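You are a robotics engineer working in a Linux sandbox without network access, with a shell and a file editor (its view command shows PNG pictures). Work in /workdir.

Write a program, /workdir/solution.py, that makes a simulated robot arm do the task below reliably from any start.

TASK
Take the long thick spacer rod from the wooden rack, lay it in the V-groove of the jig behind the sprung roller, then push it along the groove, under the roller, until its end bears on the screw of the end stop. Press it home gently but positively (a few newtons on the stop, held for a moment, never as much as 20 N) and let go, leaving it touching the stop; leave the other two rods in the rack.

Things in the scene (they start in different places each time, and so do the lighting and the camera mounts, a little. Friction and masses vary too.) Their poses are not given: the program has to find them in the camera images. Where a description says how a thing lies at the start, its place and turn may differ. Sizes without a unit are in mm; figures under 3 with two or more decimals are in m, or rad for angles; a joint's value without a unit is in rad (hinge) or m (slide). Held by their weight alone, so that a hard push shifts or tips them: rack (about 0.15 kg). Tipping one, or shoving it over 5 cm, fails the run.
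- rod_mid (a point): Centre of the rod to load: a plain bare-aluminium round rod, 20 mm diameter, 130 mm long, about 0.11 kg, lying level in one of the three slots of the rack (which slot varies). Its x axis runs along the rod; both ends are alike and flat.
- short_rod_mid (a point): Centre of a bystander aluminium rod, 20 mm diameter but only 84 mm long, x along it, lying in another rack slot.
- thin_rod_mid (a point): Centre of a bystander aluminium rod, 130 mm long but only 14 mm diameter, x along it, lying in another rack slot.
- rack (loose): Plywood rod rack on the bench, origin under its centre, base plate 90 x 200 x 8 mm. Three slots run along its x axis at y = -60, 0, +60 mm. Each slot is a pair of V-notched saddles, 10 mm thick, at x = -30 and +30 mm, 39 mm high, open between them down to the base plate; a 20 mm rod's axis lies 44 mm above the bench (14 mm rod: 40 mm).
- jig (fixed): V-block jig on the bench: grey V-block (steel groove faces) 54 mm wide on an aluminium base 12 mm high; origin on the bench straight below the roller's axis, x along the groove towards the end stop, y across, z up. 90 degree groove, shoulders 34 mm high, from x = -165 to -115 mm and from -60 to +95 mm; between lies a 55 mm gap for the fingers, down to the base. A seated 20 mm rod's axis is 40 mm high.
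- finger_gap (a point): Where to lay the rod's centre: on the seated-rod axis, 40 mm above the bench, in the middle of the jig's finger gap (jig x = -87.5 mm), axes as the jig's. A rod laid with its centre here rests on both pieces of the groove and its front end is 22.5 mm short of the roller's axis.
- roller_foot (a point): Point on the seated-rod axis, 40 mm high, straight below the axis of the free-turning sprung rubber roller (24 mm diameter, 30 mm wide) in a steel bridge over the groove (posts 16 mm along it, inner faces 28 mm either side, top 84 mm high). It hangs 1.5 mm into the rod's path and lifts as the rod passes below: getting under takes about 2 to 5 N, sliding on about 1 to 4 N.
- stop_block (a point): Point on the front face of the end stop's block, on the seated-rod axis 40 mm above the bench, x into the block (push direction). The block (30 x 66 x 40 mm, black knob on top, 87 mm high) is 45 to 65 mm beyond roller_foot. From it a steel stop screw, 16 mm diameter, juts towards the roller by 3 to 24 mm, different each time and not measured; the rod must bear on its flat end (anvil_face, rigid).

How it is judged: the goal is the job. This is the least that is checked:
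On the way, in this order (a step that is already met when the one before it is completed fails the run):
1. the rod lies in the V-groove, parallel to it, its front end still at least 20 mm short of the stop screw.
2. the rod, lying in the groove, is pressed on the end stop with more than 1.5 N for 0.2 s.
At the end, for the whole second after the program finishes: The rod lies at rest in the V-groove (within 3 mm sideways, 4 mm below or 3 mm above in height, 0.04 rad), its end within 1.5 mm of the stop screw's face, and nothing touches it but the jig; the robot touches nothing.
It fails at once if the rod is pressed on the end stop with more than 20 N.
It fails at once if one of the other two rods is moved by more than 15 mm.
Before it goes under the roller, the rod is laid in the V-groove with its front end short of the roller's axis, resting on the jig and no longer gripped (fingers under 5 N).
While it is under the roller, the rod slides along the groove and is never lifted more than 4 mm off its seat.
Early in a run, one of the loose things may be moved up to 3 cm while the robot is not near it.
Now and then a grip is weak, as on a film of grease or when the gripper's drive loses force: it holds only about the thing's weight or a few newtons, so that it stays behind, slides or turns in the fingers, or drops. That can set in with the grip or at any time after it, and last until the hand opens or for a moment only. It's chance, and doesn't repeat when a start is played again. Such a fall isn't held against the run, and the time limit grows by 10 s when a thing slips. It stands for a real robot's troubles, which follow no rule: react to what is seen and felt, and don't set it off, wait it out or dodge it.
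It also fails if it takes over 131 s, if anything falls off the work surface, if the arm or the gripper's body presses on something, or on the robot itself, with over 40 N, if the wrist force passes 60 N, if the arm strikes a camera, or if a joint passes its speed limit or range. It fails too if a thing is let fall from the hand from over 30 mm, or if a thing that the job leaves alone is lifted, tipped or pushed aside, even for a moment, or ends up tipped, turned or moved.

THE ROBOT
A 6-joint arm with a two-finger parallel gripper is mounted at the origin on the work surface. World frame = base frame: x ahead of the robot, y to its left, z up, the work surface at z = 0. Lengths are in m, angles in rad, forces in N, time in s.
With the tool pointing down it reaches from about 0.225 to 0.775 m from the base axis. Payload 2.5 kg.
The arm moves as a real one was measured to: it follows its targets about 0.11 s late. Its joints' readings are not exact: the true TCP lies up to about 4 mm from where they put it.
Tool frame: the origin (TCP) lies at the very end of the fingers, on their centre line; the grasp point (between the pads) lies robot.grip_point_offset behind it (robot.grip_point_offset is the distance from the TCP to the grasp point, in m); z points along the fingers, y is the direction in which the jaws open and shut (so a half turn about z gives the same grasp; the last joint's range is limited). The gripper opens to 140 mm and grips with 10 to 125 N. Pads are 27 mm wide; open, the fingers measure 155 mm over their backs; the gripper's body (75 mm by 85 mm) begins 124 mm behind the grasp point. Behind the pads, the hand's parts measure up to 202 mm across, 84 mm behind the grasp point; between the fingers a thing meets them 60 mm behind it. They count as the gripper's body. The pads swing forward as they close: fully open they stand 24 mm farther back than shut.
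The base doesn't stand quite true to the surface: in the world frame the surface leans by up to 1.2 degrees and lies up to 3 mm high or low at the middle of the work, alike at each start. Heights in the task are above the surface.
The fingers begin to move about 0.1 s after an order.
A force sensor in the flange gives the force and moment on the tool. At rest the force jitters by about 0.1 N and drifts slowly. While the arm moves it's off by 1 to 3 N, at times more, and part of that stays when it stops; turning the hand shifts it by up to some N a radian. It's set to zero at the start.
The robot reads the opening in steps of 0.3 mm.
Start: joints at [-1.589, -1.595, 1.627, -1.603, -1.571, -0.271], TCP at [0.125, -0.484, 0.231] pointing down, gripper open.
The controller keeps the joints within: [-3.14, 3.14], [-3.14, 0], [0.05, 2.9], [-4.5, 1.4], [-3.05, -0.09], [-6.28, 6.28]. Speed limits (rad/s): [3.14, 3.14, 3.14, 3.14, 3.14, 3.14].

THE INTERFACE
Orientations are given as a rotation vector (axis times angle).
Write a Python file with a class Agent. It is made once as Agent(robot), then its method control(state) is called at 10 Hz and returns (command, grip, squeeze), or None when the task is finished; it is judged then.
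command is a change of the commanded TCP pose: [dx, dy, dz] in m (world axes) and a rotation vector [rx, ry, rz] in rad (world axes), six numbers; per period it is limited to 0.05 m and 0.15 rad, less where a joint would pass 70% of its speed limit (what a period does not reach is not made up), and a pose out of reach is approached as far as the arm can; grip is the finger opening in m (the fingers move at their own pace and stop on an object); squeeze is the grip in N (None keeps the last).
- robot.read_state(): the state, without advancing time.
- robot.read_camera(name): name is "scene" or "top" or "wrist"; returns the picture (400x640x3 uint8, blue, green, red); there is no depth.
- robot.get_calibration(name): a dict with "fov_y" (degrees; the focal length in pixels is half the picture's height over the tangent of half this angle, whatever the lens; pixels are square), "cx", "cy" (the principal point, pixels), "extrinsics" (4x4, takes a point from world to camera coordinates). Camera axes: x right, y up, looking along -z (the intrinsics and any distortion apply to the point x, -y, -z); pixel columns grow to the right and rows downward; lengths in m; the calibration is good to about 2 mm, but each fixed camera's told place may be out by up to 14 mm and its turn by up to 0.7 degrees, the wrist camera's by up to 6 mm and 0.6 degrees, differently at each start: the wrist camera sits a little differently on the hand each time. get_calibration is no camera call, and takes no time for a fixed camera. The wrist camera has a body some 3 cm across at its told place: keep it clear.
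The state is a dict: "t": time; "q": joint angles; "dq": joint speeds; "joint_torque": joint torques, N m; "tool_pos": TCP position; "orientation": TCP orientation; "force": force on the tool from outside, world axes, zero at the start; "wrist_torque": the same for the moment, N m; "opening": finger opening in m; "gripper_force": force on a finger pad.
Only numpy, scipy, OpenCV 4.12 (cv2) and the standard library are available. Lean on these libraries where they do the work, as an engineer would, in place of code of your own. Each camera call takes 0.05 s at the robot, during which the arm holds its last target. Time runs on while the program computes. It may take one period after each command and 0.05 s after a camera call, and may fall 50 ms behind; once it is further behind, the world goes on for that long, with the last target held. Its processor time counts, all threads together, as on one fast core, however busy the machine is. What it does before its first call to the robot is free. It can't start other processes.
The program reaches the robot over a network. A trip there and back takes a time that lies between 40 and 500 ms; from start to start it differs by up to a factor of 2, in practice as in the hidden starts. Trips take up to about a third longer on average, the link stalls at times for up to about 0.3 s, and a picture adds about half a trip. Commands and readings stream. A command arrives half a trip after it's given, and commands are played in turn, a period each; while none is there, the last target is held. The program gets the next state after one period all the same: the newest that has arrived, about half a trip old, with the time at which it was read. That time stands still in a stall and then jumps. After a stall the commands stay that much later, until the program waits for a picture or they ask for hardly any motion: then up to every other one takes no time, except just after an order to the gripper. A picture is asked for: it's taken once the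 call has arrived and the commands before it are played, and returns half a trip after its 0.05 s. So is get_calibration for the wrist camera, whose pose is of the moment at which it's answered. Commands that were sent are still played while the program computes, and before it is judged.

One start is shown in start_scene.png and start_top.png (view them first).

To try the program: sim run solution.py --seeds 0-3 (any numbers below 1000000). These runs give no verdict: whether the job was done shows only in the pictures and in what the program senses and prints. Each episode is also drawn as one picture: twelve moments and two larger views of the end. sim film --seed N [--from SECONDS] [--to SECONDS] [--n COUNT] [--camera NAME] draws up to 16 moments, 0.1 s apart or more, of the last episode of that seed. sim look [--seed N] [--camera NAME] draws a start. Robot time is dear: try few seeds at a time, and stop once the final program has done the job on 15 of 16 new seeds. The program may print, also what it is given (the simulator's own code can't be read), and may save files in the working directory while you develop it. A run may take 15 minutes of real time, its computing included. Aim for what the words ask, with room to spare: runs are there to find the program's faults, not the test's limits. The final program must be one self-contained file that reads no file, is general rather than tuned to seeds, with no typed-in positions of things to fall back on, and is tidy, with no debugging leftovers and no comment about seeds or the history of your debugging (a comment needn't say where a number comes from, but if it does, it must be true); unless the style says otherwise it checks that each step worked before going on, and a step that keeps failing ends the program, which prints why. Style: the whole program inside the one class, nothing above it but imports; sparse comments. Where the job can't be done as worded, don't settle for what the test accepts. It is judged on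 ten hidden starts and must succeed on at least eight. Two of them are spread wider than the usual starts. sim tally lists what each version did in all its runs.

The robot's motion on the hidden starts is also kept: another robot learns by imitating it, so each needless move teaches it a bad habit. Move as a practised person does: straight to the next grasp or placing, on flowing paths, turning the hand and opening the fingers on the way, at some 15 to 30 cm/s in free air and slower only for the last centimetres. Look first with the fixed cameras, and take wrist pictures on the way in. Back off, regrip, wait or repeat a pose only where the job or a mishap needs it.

View /workdir/start_scene.png

View /workdir/start_top.png

```bash
cd /workdir; ls -la; sim --help; sim run --help; sim film --help; sim look --help; nproc; python3 -V
```

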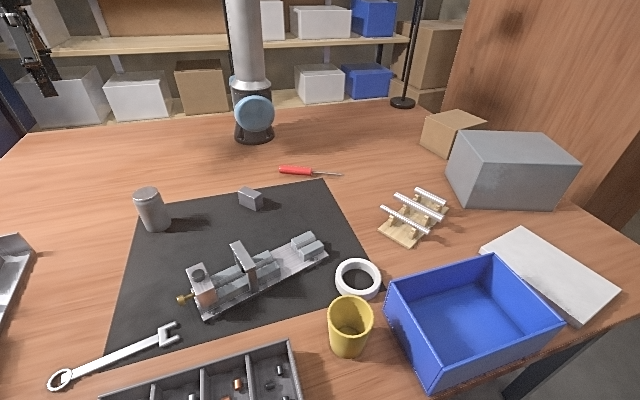

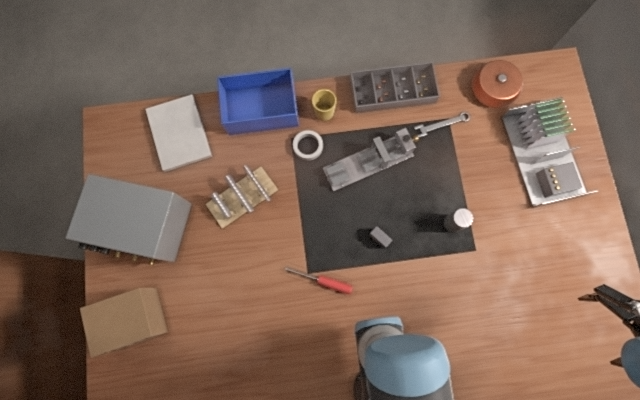

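```text
total 728
drwxr-xr-x  3 agent agent   4096 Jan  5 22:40 .
drwxr-xr-x 23 root  root    4096 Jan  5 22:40 ..
drwxr-xr-x  2 agent agent   4096 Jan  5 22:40 pics
-rw-r--r--  1 agent agent 378685 Jan  1  1970 start_scene.png
-rw-r--r--  1 agent agent 348497 Jan  1  1970 start_top.png
usage: sim [-h] {run,look,film,tally} ...

positional arguments:
  {run,look,film,tally}

options:
  -h, --help            show this help message and exit
usage: sim run [-h] [--seeds SEEDS] [--film] program

positional arguments:
  program

options:
  -h, --help     show this help message and exit
  --seeds SEEDS
  --film
usage: sim film [-h] [--seed SEED] [--from START] [--to STOP] [--n N]
                [--camera CAMERA]

options:
  -h, --help       show this help message and exit
  --seed SEED
  --from START
  --to STOP
  --n N
  --camera CAMERA
usage: sim look [-h] [--seed SEED] [--camera CAMERA]

options:
  -h, --help       show this help message and exit
  --seed SEED
  --camera CAMERA
4
Python 3.13.15
```

```bash
cd /workdir; for s in 0 1 2; do sim look --seed $s; done; sim look --seed 0 --camera top; sim look --seed 0 --camera wrist; ls -la pics; sim tally
```

```text
picture: /workdir/pics/look_1.png
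picture: /workdir/pics/look_2.png
picture: /workdir/pics/look_3.png
picture: /workdir/pics/look_4.png
picture: /workdir/pics/look_5.png
total 1804
drwxr-xr-x 2 agent agent   4096 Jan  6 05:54 .
drwxr-xr-x 3 agent agent   4096 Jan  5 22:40 ..
-rw-r--r-- 1 agent agent 373667 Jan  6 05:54 look_1.png
-rw-r--r-- 1 agent agent 386845 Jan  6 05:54 look_2.png
-rw-r--r-- 1 agent agent 387301 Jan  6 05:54 look_3.png
-rw-r--r-- 1 agent agent 343244 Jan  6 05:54 look_4.png
-rw-r--r-- 1 agent agent 337083 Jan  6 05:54 look_5.png
no runs yet
```

```bash
cd /workdir; for s in 1 2 3 4 5 6 7 8; do sim look --seed $s --camera top; done; python3 -c "
import cv2,numpy as np
I=[cv2.imread(f'pics/look_{i}.png') for i in range(1,14)]
print([i.shape for i in I])
cv2.imwrite('a.png',np.vstack([np.hstack(I[0:2]),np.hstack([I[2],I[4]])]))
T=[I[3]]+I[5:]
cv2.imwrite('b.png',np.vstack([np.hstack(T[i:i+3]) for i in (0,3,6)]))
"
```

View /workdir/a.png

View /workdir/b.png

```text
picture: /workdir/pics/look_6.png
picture: /workdir/pics/look_7.png
picture: /workdir/pics/look_8.png
picture: /workdir/pics/look_9.png
picture: /workdir/pics/look_10.png
picture: /workdir/pics/look_11.png
picture: /workdir/pics/look_12.png
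picture: /workdir/pics/look_13.png
[(400, 640, 3), (400, 640, 3), (400, 640, 3), (400, 640, 3), (400, 640, 3), (400, 640, 3), (400, 640, 3), (400, 640, 3), (400, 640, 3), (400, 640, 3), (400, 640, 3), (400, 640, 3), (400, 640, 3)]
```

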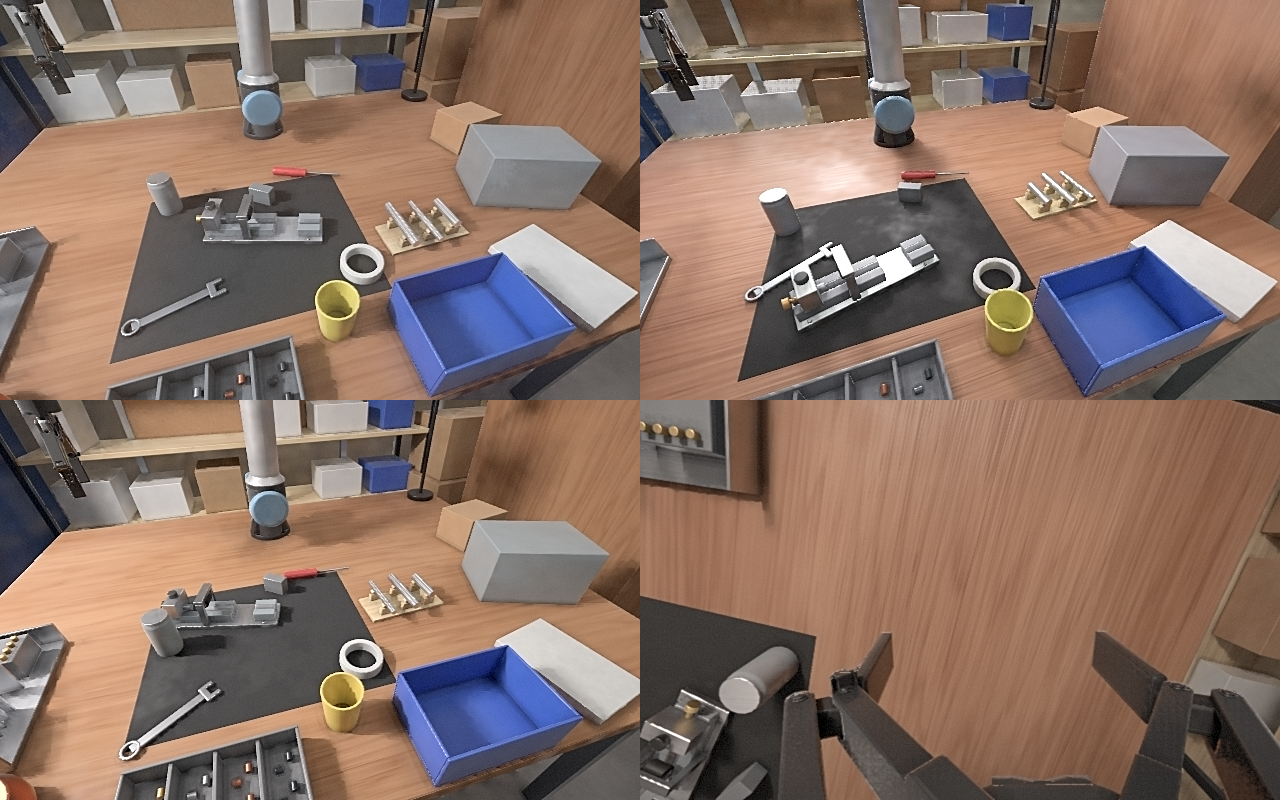

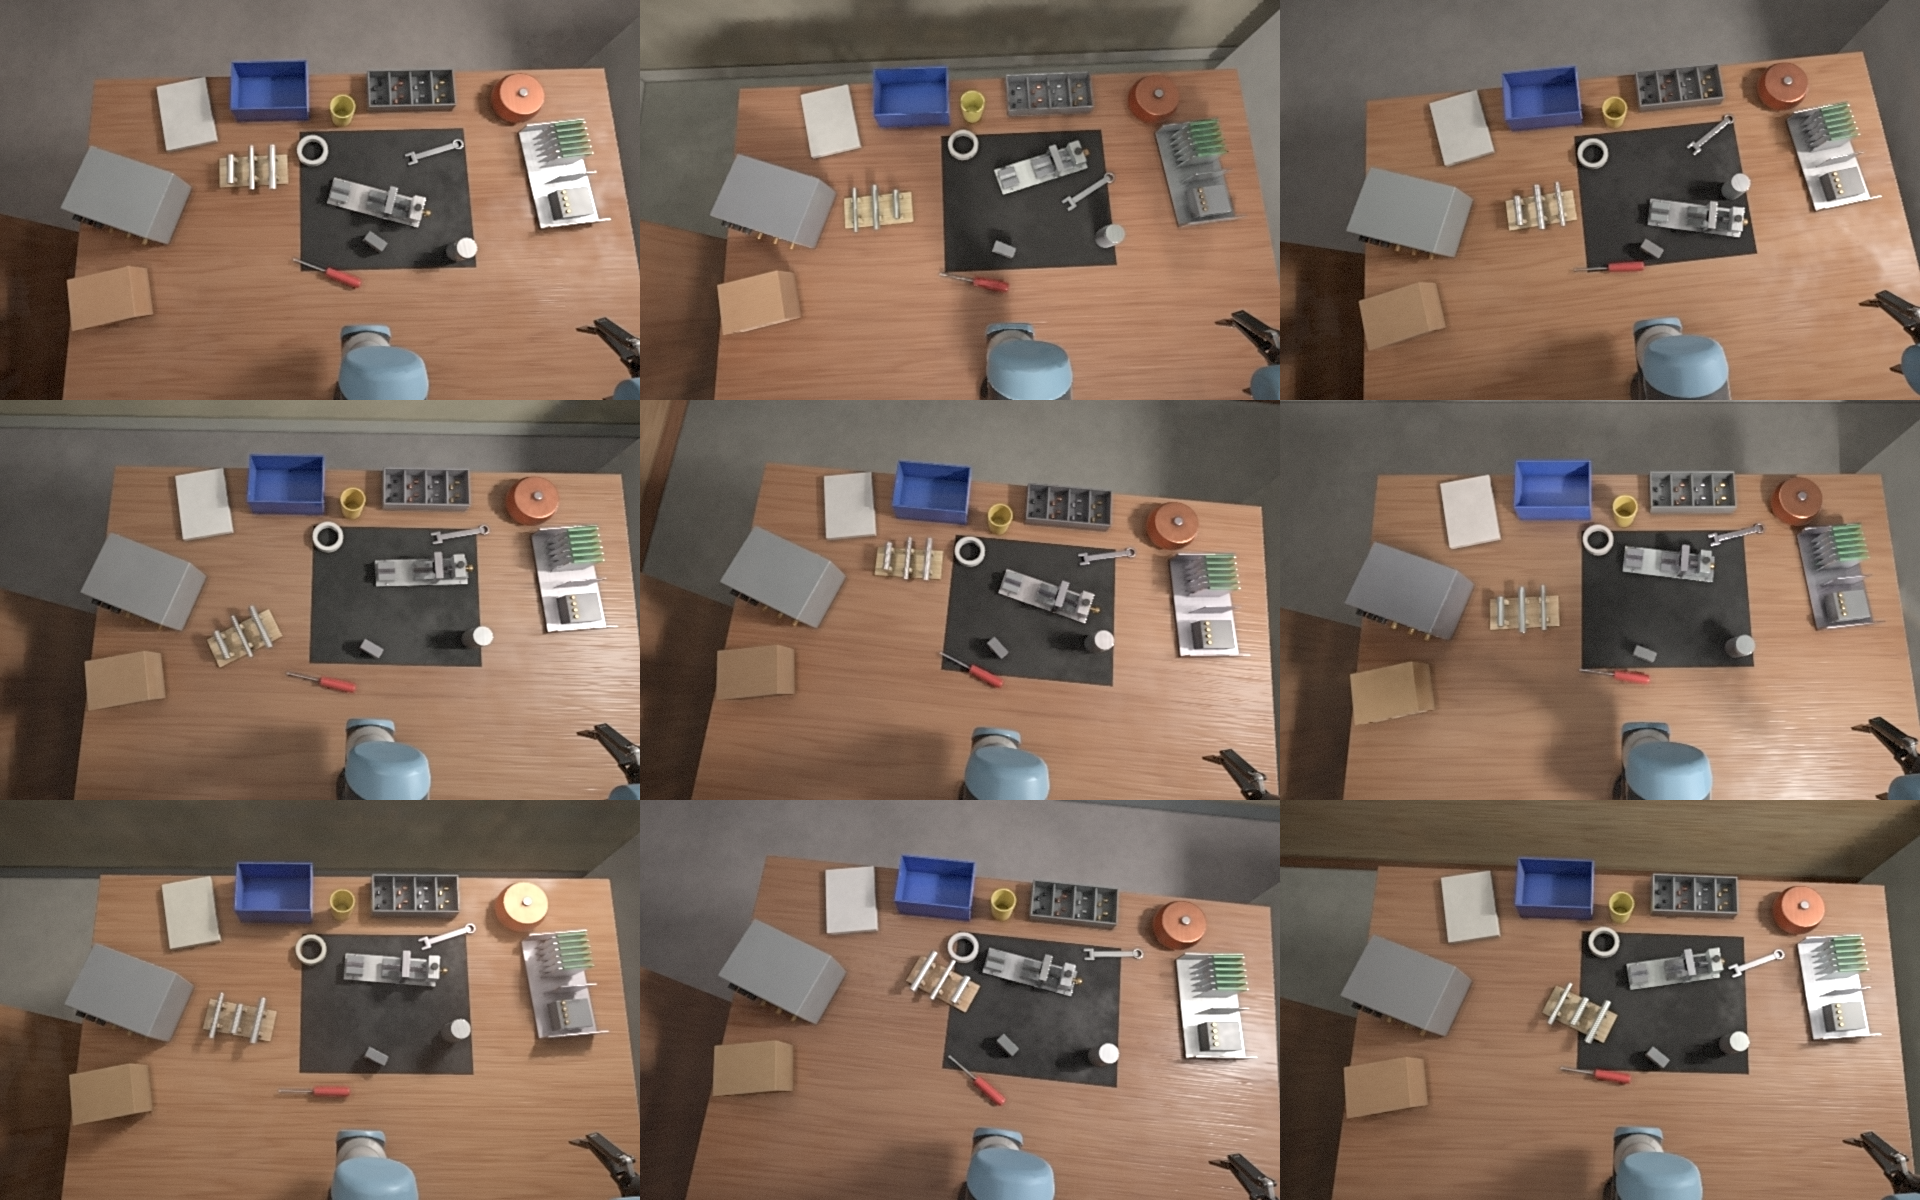

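```bash
cd /workdir; mkdir -p data; cat > grab.py <<'E'
import numpy as np, cv2, pickle, os, time
class Agent:
    def __init__(s, robot):
        s.r=robot
    def control(s, st):
        d={'state':st}
        for n in ('top','scene','wrist'):
            d[n]=s.r.read_camera(n); d[n+'_cal']=s.r.get_calibration(n)
            print(n, s.r.read_state()['t'])
        k=len([f for f in os.listdir('/workdir/data') if f.startswith('start')])
        pickle.dump(d,open(f'/workdir/data/start_{time.time_ns()}.pkl','wb'))
        if k==0:
            print(st, s.r.grip_point_offset, [a for a in dir(s.r) if not a.startswith('_')])
            for n in ('top','scene','wrist'): print(d[n+'_cal'])
        return None
E
time sim run grab.py --seeds 0-0; ls data pics
```

```text
seed 0: ran (3.08 s)
  peaks (forces smoothed over 0.04 s; joint_speed as a share of its limit): {'wrist_N': 0.03, 'joint_speed': 0.0}
  printed:
    top 0.3333
    scene 0.8333
    wrist 1.625
    {'t': 0.0, 'q': array([-1.589304, -1.5945  ,  1.6272  , -1.6035  , -1.5708  , -0.271308]), 'dq': array([ 0.00019385, -0.00023237, -0.00065361,  0.00019705, -0.00043719,
           -0.00023895]), 'joint_torque': array([ 2.60847780e-01, -2.22851318e+01, -2.37276740e+01, -2.66056928e+00,
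            2.18218845e-02,  2.61839228e-03]), 'tool_pos': array([ 0.12506081, -0.48411595,  0.23119886]), 'orientation': array([ 2.48375850e+00, -1.92367249e+00, -1.17828472e-06]), 'force': array([0., 0., 0.]), 'wrist_torque': array([-4.73592192e-05, -6.66359344e-04,  4.03087697e-04]), 'gripper_force': 0.0, 'opening': 0.140007} 0.0188 ['IKError', 'get_calibration', 'grip_point_offset', 'read_camera', 'read_state']
    {'fov_y': 51.99784469175891, 'cx': 327.8428738997708, 'cy': 205.30219610255125, 'extrinsics': array([[-0.03207534, -0.99947776, -0.00392056,  0.09460784],
           [ 0.98227429, -0.03224757,  0.18465459, -0.52568973],
           [-0.18468459,  0.00207179,  0.98279566, -1.10731253],
           [ 0.        ,  0.        ,  0.        ,  1.        ]])}
    {'fov_y': 68.82923459987755, 'cx': 324.6765431826903, 'cy': 199.5606111363144, 'extrinsics': array([[ 0.28559877,  0.95832691,  0.00654834, -0.23282383],
           [-0.59757598,  0.17273825,  0.78298432,  0.23993496],
           [ 0.74922379, -0.22753249,  0.62200697, -1.11625494],
           [ 0.        ,  0.        ,  0.        ,  1.        ]])}
    {'fov_y': 66.43019138784202, 'cx': 317.19250645818823, 'cy': 198.39011956935246, 'extrinsics': array([[-9.68290387e-01, -2.49827374e-01, -9.37728950e-05,
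             2.27007046e-02],
           [ 2.41717085e-01, -9.36761225e-01, -2.53083499e-01,
            -4.50256497e-01],
           [ 6.31393434e-02, -2.45080986e-01,  9.67444434e-01,
            -5.87891562e-01],
           [ 0.00000000e+00,  0.00000000e+00,  0.00000000e+00,
             1.00000000e+00]])}
1 run
data:
start_1799215067424981496.pkl

pics:
look_1.png
look_10.png
look_11.png
look_12.png
look_13.png
look_2.png
look_3.png
look_4.png
look_5.png
look_6.png
look_7.png
look_8.png
look_9.png

real	0m5.798s
user	0m0.040s
sys	0m0.004s
```

```bash
cd /workdir; sim run grab.py --seeds 1-11 | grep -v peaks | tr '\n' ' '; cat > lib.py <<'E'
import numpy as np, cv2, pickle, glob
from scipy.spatial.transform import Rotation as Rot
np.set_printoptions(precision=4,suppress=True,linewidth=160)
def load(p): return [pickle.load(open(f,'rb')) for f in sorted(glob.glob(p))]
def T(st):
    M=np.eye(4); M[:3,:3]=Rot.from_rotvec(st['orientation']).as_matrix(); M[:3,3]=st['tool_pos']; return M
E
python3 -c "
from lib import *
for d in load('data/start*'):
    C=np.linalg.inv(T(d['state']))@np.linalg.inv(d['wrist_cal']['extrinsics'])
    print(C[:3,3],np.degrees(Rot.from_matrix(C[:3,:3]).as_euler('xyz')),[round(d['wrist_cal'][k],1) for k in ('fov_y','cx','cy')], np.linalg.inv(d['top_cal']['extrinsics'])[:3,3],np.linalg.inv(d['scene_cal']['extrinsics'])[:3,3],d['top_cal']['fov_y'])
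print(C, T(d['state']))
"
```

```text
seed 1: ran (3.36 s)   printed:     top 0.4167     scene 0.9083     wrist 1.8917 seed 2: ran (2.98 s)   printed:     top 0.3167     scene 0.7833     wrist 1.5417 seed 3: ran (4.12 s)   printed:     top 0.55     scene 1.25     wrist 2.5917 seed 4: ran (4.13 s)   printed:     top 0.5167     scene 1.4167     wrist 2.5917 seed 5: ran (3.46 s)   printed:     top 0.5     scene 1.0833     wrist 1.9667 seed 6: ran (3.42 s)   printed:     top 0.3667     scene 0.95     wrist 1.95 seed 7: ran (3.36 s)   printed:     top 0.425     scene 0.975     wrist 1.9 seed 8: ran (2.96 s)   printed:     top 0.35     scene 0.8083     wrist 1.5333 seed 9: ran (3.96 s)   printed:     top 0.5583     scene 1.2833     wrist 2.3833 seed 10: ran (3.91 s)   printed:     top 0.4583     scene 1.2333     wrist 2.3833 seed 11: ran (3.8 s)   printed:     top 0.5417     scene 1.1167     wrist 2.3 11 run [ 0.0844 -0.0225 -0.2236] [165.3398  -0.0056  90.0171] [66.4, 317.2, 198.4] [0.3149 0.0799 1.1857] [ 1.0462 -0.0723  0.508 ] 51.99784469175891
[ 0.0844 -0.0225 -0.2236] [165.3398  -0.0056  90.0171] [66.4, 317.2, 198.4] [0.3063 0.1066 1.2148] [ 1.0627 -0.0597  0.4856] 51.99784469175891
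[ 0.0844 -0.0225 -0.2236] [165.3398  -0.0056  90.0164] [66.4, 317.2, 198.4] [0.2877 0.0935 1.2008] [ 1.0519 -0.0913  0.4618] 51.99784469175891
[ 0.0844 -0.0225 -0.2236] [165.3398  -0.0056  90.0164] [66.4, 317.2, 198.4] [0.3184 0.0903 1.2139] [ 1.0645 -0.0733  0.4874] 51.99784469175891
[ 0.0844 -0.0225 -0.2236] [165.3398  -0.0056  90.0164] [66.4, 317.2, 198.4] [0.2904 0.0792 1.2006] [ 1.0613 -0.0507  0.494 ] 51.99784469175891
[ 0.0844 -0.0225 -0.2236] [165.3398  -0.0056  90.0171] [66.4, 317.2, 198.4] [0.3017 0.1027 1.1905] [ 1.0561 -0.0794  0.4904] 51.99784469175891
[ 0.0844 -0.0225 -0.2236] [165.3398  -0.0056  90.0164] [66.4, 317.2, 198.4] [0.3254 0.0787 1.1983] [ 1.0496 -0.0714  0.4993] 51.99784469175891
[ 0.0844 -0.0225 -0.2236] [165.3398  -0.0056  90.0171] [66.4, 317.2, 198.4] [0.2823 0.0798 1.1869] [ 1.0378 -0.0828  0.464 ] 51.99784469175891
[ 0.0844 -0.0225 -0.2236] [165.3398  -0.0056  90.0164] [66.4, 317.2, 198.4] [0.3236 0.0955 1.2029] [ 1.0835 -0.0682  0.4628] 51.99784469175891
[ 0.0844 -0.0225 -0.2236] [165.3398  -0.0056  90.0171] [66.4, 317.2, 198.4] [0.3074 0.0946 1.2092] [ 1.0485 -0.0609  0.4769] 51.99784469175891
[ 0.0844 -0.0225 -0.2236] [165.3398  -0.0056  90.0171] [66.4, 317.2, 198.4] [0.3294 0.0764 1.2121] [ 1.049  -0.0601  0.4899] 51.99784469175891
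[ 0.0844 -0.0225 -0.2236] [165.3391  -0.0058  90.0171] [66.4, 317.2, 198.4] [0.2946 0.0825 1.2145] [ 1.0392 -0.0537  0.487 ] 51.99784469175891
[[-0.0003  0.9674  0.2531  0.0844]
 [ 1.      0.0003  0.0002 -0.0225]
 [ 0.0001  0.2531 -0.9674 -0.2236]
 [ 0.      0.      0.      1.    ]] [[ 0.2501 -0.9682 -0.      0.1251]
 [-0.9682 -0.2501 -0.     -0.4841]
 [ 0.      0.     -1.      0.2312]
 [ 0.      0.      0.      1.    ]]
```

```bash
cd /workdir; cat >> lib.py <<'E'
def proj(cal,P):
    E=np.asarray(cal['extrinsics']); c=P@E[:3,:3].T+E[:3,3]; f=200/np.tan(np.radians(cal['fov_y'])/2)
    return np.stack([cal['cx']+f*c[...,0]/-c[...,2], cal['cy']+f*c[...,1]/c[...,2]],-1)
def rect(img,cal,x0,x1,y0,y1,z,res):
    X,Y=np.meshgrid(np.arange(x1,x0,-res),np.arange(y1,y0,-res),indexing='ij')
    uv=proj(cal,np.stack([X,Y,X*0+z],-1)).astype(np.float32)
    return cv2.remap(img,uv[...,0],uv[...,1],cv2.INTER_CUBIC)
E
python3 -c "
from lib import *
D=load('data/start*')
R=[rect(d['top'],d['top_cal'],0.25,0.8,-0.4,0.55,0.03,0.001) for d in D]
cv2.imwrite('a.png',np.vstack([np.hstack([R[i],R[j]]) for i,j in ((0,5),(9,10),(11,7))]))
"
```

View /workdir/a.png

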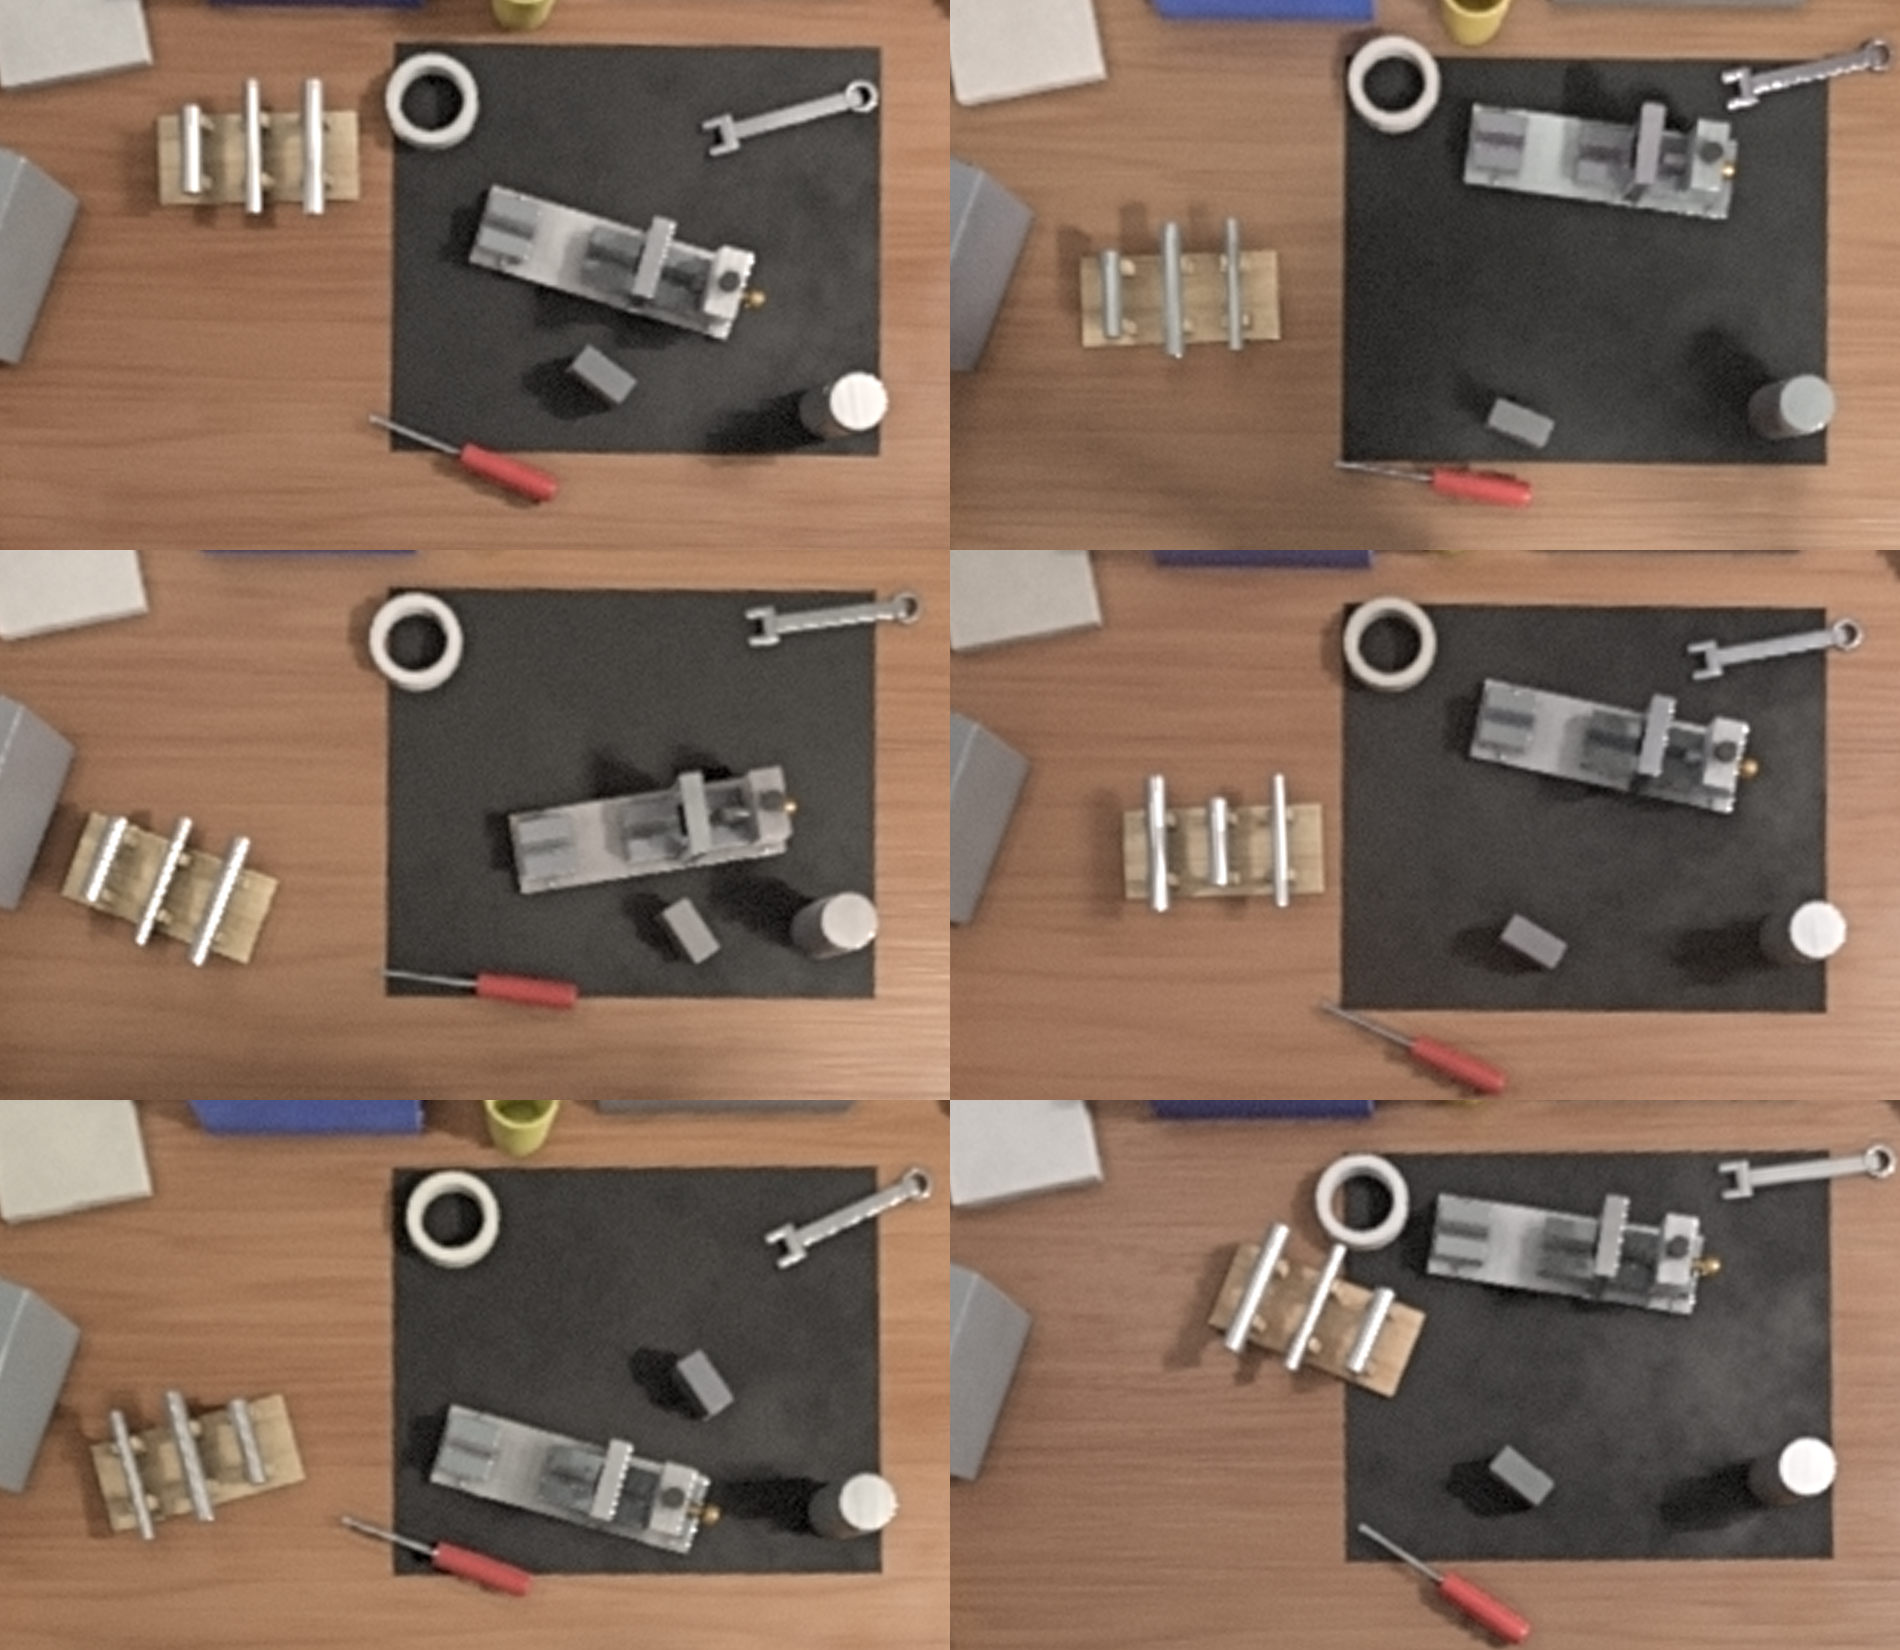

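```bash
cd /workdir; cat > coarse.py <<'E'
from lib import *
import time
def metal(img):
    f=cv2.GaussianBlur(img,(0,0),0.6).astype(np.float32)+1
    ref=np.median(f[...,1])
    lo,hi=f.min(2),f.max(2)
    return np.clip((lo/hi-0.66)/0.18,0,1)*np.clip((f[...,1]/ref-0.62)/0.3,0,1)
def search(M,bars,size,res,angles):
    n=int(np.hypot(*size)/res/2)+1
    a,b=np.meshgrid(np.arange(-n,n+1)*res,np.arange(-n,n+1)*res,indexing='ij')
    Mp=cv2.copyMakeBorder(M,n,n,n,n,cv2.BORDER_CONSTANT)
    best=[]
    for t in angles:
        x,y=a*np.cos(t)+b*np.sin(t),b*np.cos(t)-a*np.sin(t)
        box=lambda c,l,w:np.clip((l/2-abs(x))/res+.5,0,1)*np.clip((w/2-abs(y-c))/res+.5,0,1)
        i=sum(box(*q) for q in bars); o=box(0,*size)-i
        S=cv2.matchTemplate(Mp,(i/i.sum()-o/o.sum()).astype(np.float32),cv2.TM_CCORR)
        best.append(S)
    best=np.array(best); k,i,j=np.unravel_index(best.argmax(),best.shape)
    B=best.max(0); s=B[i,j]; cv2.circle(B,(int(j),int(i)),int(.1/res),0,-1)
    return s,B.max(),i,j,angles[k]
def coarse(img,cal):
    res=0.004
    X,Y=np.meshgrid(np.arange(.15,.85,res),np.arange(-.6,.65,res),indexing='ij')
    out=[]
    for z,bars,size in ((.02,[(0,.264,.082)],(.30,.12)),(.043,[(c,.115,.018) for c in (-.06,0,.06)],(.15,.19))):
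        uv=proj(cal,np.stack([X,Y,X*0+z],-1)).astype(np.float32)
        R=cv2.remap(img,uv[...,0],uv[...,1],cv2.INTER_LINEAR)
        M=metal(R)
        s,s2,i,j,t=search(M,bars,size,res,np.radians(np.arange(-90,90,4)))
        out.append((X[i,j],Y[i,j],t,s,s2))
    return out,M
if __name__=='__main__':
    Ms=[]
    for d in load('data/start*'):
        t=time.process_time(); o,M=coarse(d['top'],d['top_cal']); print(np.array(o).ravel(),time.process_time()-t); Ms.append(M[::-1,::-1]*255)
    cv2.imwrite('a.png',np.vstack([np.hstack(Ms[i:i+4]) for i in (0,4,8)]))
E
python3 coarse.py
```

View /workdir/a.png

```text
[ 0.542  -0.06    1.2915  0.6685  0.642   0.646   0.296   0.0349  0.6898  0.3906] 0.16465253200000007
[ 0.478  -0.176   1.3614  0.6163  0.5881  0.55    0.28    0.0349  0.682   0.4104] 0.12905914000000007
[ 0.622  -0.116  -1.2915  0.8133  0.5274  0.526   0.372   0.0349  0.6239  0.368 ] 0.12154718899999994
[ 0.618  -0.18   -1.501   0.6662  0.6651  0.41    0.344   0.4538  0.6835  0.3893] 0.13689596400000004
[ 0.574  -0.128   1.2915  0.6492  0.5102  0.646   0.288   0.0349  0.7002  0.3905] 0.11521264399999986
[ 0.642  -0.104   1.4312  0.7465  0.521   0.51    0.324   0.0349  0.691   0.3767] 0.12866441900000014
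[ 0.638  -0.56    0.0349  0.6742  0.5747  0.49    0.332  -0.1745  0.7066  0.4041] 0.12100990599999983
[ 0.642  -0.556   0.0349  0.624   0.6174  0.582   0.188  -0.384   0.7258  0.3875] 0.1228024470000002
[ 0.634  -0.56    0.0349  0.7564  0.6346  0.498   0.152  -0.4538  0.6729  0.3938] 0.13928554299999973
[ 0.518  -0.1    -1.4312  0.7168  0.5135  0.47    0.384  -0.384   0.7328  0.3951] 0.11851781500000014
[ 0.606  -0.112   1.3614  0.6332  0.5538  0.506   0.28    0.0349  0.6858  0.3964] 0.12496159699999998
[ 0.422  -0.024   1.2915  0.7612  0.5641  0.438   0.356   0.2443  0.6742  0.3774] 0.13650453100000037
[ WARN:0@2.090] global loadsave.cpp:1063 imwrite_ Unsupported depth image for selected encoder is fallbacked to CV_8U.
```

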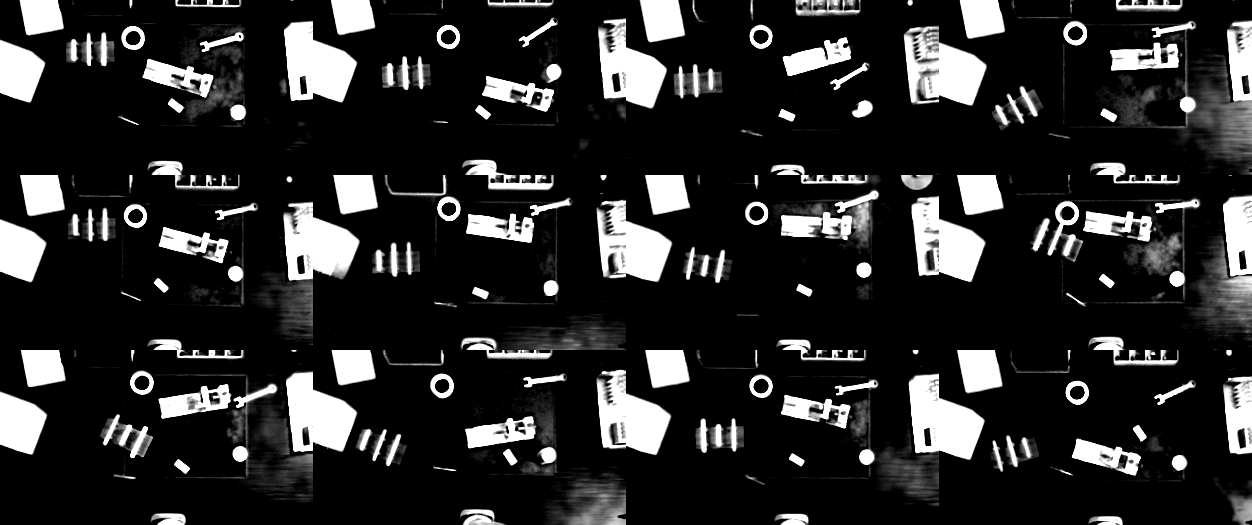

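```bash
cd /workdir; sed -i 's/cv2.BORDER_CONSTANT/cv2.BORDER_REPLICATE/' coarse.py; python3 coarse.py 2>/dev/null | cut -c1-45
{ cat lib.py; sed -n '2,/^if __name__/p' coarse.py | head -n -1; cat <<'E'
class Agent:
    def __init__(s, robot):
        s.r=robot; s.g=s.run(); s.grip=.14; s.log=[]; s.pics=[]
    def control(s, st):
        s.st=st
        c=next(s.g,None)
        s.log.append((st,s.p.copy(),s.yaw))
        if c is None: pickle.dump(dict(log=s.log,pics=s.pics,o=s.o),open(f'/workdir/data/survey_{time.time_ns()}.pkl','wb'))
        return c
    def move(s,p,yaw,v=.25):
        p0,y0=s.p.copy(),s.yaw; p=np.array(p)
        n=int(max(np.linalg.norm(p-p0)/v,abs(yaw-y0)/.8,.6)*10)+1
        for k in range(1,n+1):
            u=(1-np.cos(np.pi*k/n))/2; q=p0+u*(p-p0); y=y0+u*(yaw-y0)
            c=np.r_[q-s.p,0,0,y-s.yaw]; s.p,s.yaw=q,y
            yield c,s.grip,40
    def pic(s,tag):
        for i in range(2): yield np.zeros(6),s.grip,40
        a=s.r.read_state(); im=s.r.read_camera('wrist'); b=s.r.read_state()
        s.pics.append(dict(tag=tag,img=im,state=b,before=a,cal=s.r.get_calibration('wrist')))
        print(tag,a['t'],b['t'],(b['tool_pos']-s.p)*1e3,b['force'],b['opening'])
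    def run(s):
        s.p=s.st['tool_pos'].copy(); R=T(s.st); s.yaw=np.arctan2(R[1,0],R[0,0])
        im,cal=s.r.read_camera('top'),s.r.get_calibration('top')
        s.pics.append(dict(tag='top',img=im,cal=cal))
        s.o,_=coarse(im,cal); J,K=s.o
        jy=J[2] if J[2]<0 else J[2]-np.pi
        d=np.array([np.cos(jy),np.sin(jy)])
        g=np.array(J[:2])-.052*d
        s.grip=.05
        yield from s.move([*K[:2],.15],K[2]); yield from s.pic('rack_hi')
        yield from s.move([*K[:2],.08],K[2]); yield from s.pic('rack_lo')
        s.grip=.02
        yield from s.move([*K[:2],.13],K[2])
        yield from s.move([*g,.14],jy); yield from s.pic('jig_hi')
        s.grip=0
        yield from s.move([*g,.07],jy); yield from s.pic('jig_lo')
E
} > survey.py; sim run survey.py --seeds 0-2
python3 -c "
from lib import *
D=load('data/survey*')
cv2.imwrite('a.png',np.hstack([np.vstack([p['img'] for p in d['pics'][1:]]) for d in D]))
"
```

View /workdir/a.png

```text
[ 0.542  -0.06    1.2915  0.6685  0.4785  0.6
[ 0.478  -0.176   1.3614  0.6163  0.4748  0.5
[ 0.622  -0.116  -1.2915  0.8133  0.511   0.5
[ 0.618  -0.18   -1.501   0.6662  0.482   0.4
[ 0.574  -0.128   1.2915  0.6492  0.4827  0.6
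[ 0.642  -0.104   1.4312  0.7465  0.4817  0.5
[ 0.646  -0.104   1.501   0.5747  0.4811  0.4
[ 0.65   -0.068   1.4312  0.6174  0.4797  0.5
[ 0.642  -0.124  -1.3614  0.6346  0.5069  0.4
[ 0.518  -0.1    -1.4312  0.7168  0.4766  0.4
[ 0.606  -0.112   1.3614  0.6332  0.477   0.5
[ 0.422  -0.024   1.2915  0.7612  0.4872  0.4
seed 0: ran (14.27 s, 0.13 s of it while the program computed)
  peaks (forces smoothed over 0.04 s; joint_speed as a share of its limit): {'wrist_N': 1.96, 'joint_speed': 0.34}
  printed:
    rack_hi 4.4417 5.025 [-0.0057  0.0038 -0.0125] [-6.7609 -3.0953 -0.5016] 0.049833
    rack_lo 6.2167 6.75 [0.0021 0.0057 0.0025] [-6.0236 -2.6764  0.6584] 0.049833
    jig_hi 10.3167 10.8417 [ 0.0003 -0.0029 -0.0005] [ 2.5023 -0.6045  0.0162] 0.020001
    jig_lo 12.0333 12.5583 [-0.0004 -0.0027 -0.0017] [ 1.6176 -0.5179  0.2365] 0.0
seed 1: ran (14.7 s, 0.14 s of it while the program computed)
  peaks (forces smoothed over 0.04 s; joint_speed as a share of its limit): {'wrist_N': 1.52, 'joint_speed': 0.41}
  printed:
    rack_hi 4.55 5.225 [-0.0011  0.0042 -0.0047] [1.2876 4.0028 0.6009] 0.049833
    rack_lo 6.5167 7.125 [-0.0013  0.0042 -0.0057] [1.74   4.9674 0.5581] 0.049833
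    jig_hi 10.225 10.9083 [ 0.0037 -0.0024  0.0008] [ 0.7418  0.6667 -0.4231] 0.020001
    jig_lo 12.15 12.825 [-0.0025 -0.0003 -0.0092] [-0.1432  1.2237  1.1927] 0.0
seed 2: ran (14.06 s, 0.14 s of it while the program computed)
  peaks (forces smoothed over 0.04 s; joint_speed as a share of its limit): {'wrist_N': 1.1, 'joint_speed': 0.36}
  printed:
    rack_hi 4.25 4.7167 [-0.012  -0.0013 -0.0101] [0.5244 1.5254 0.7345] 0.049833
    rack_lo 5.95 6.4417 [-0.0051  0.0005  0.0014] [0.1335 1.2242 0.361 ] 0.049833
    jig_hi 9.9333 10.525 [-0.0018 -0.0037  0.0027] [-0.1731 -0.7474 -0.9279] 0.020001
    jig_lo 11.7833 12.2667 [-0.0097  0.0008 -0.0039] [ 0.3168 -1.035   0.3074] 0.0
seed 0 drawn, picture: /workdir/pics/film_15_0.png
seed 1 drawn, picture: /workdir/pics/film_15_1.png
seed 2 drawn, picture: /workdir/pics/film_15_2.png
3 run
```

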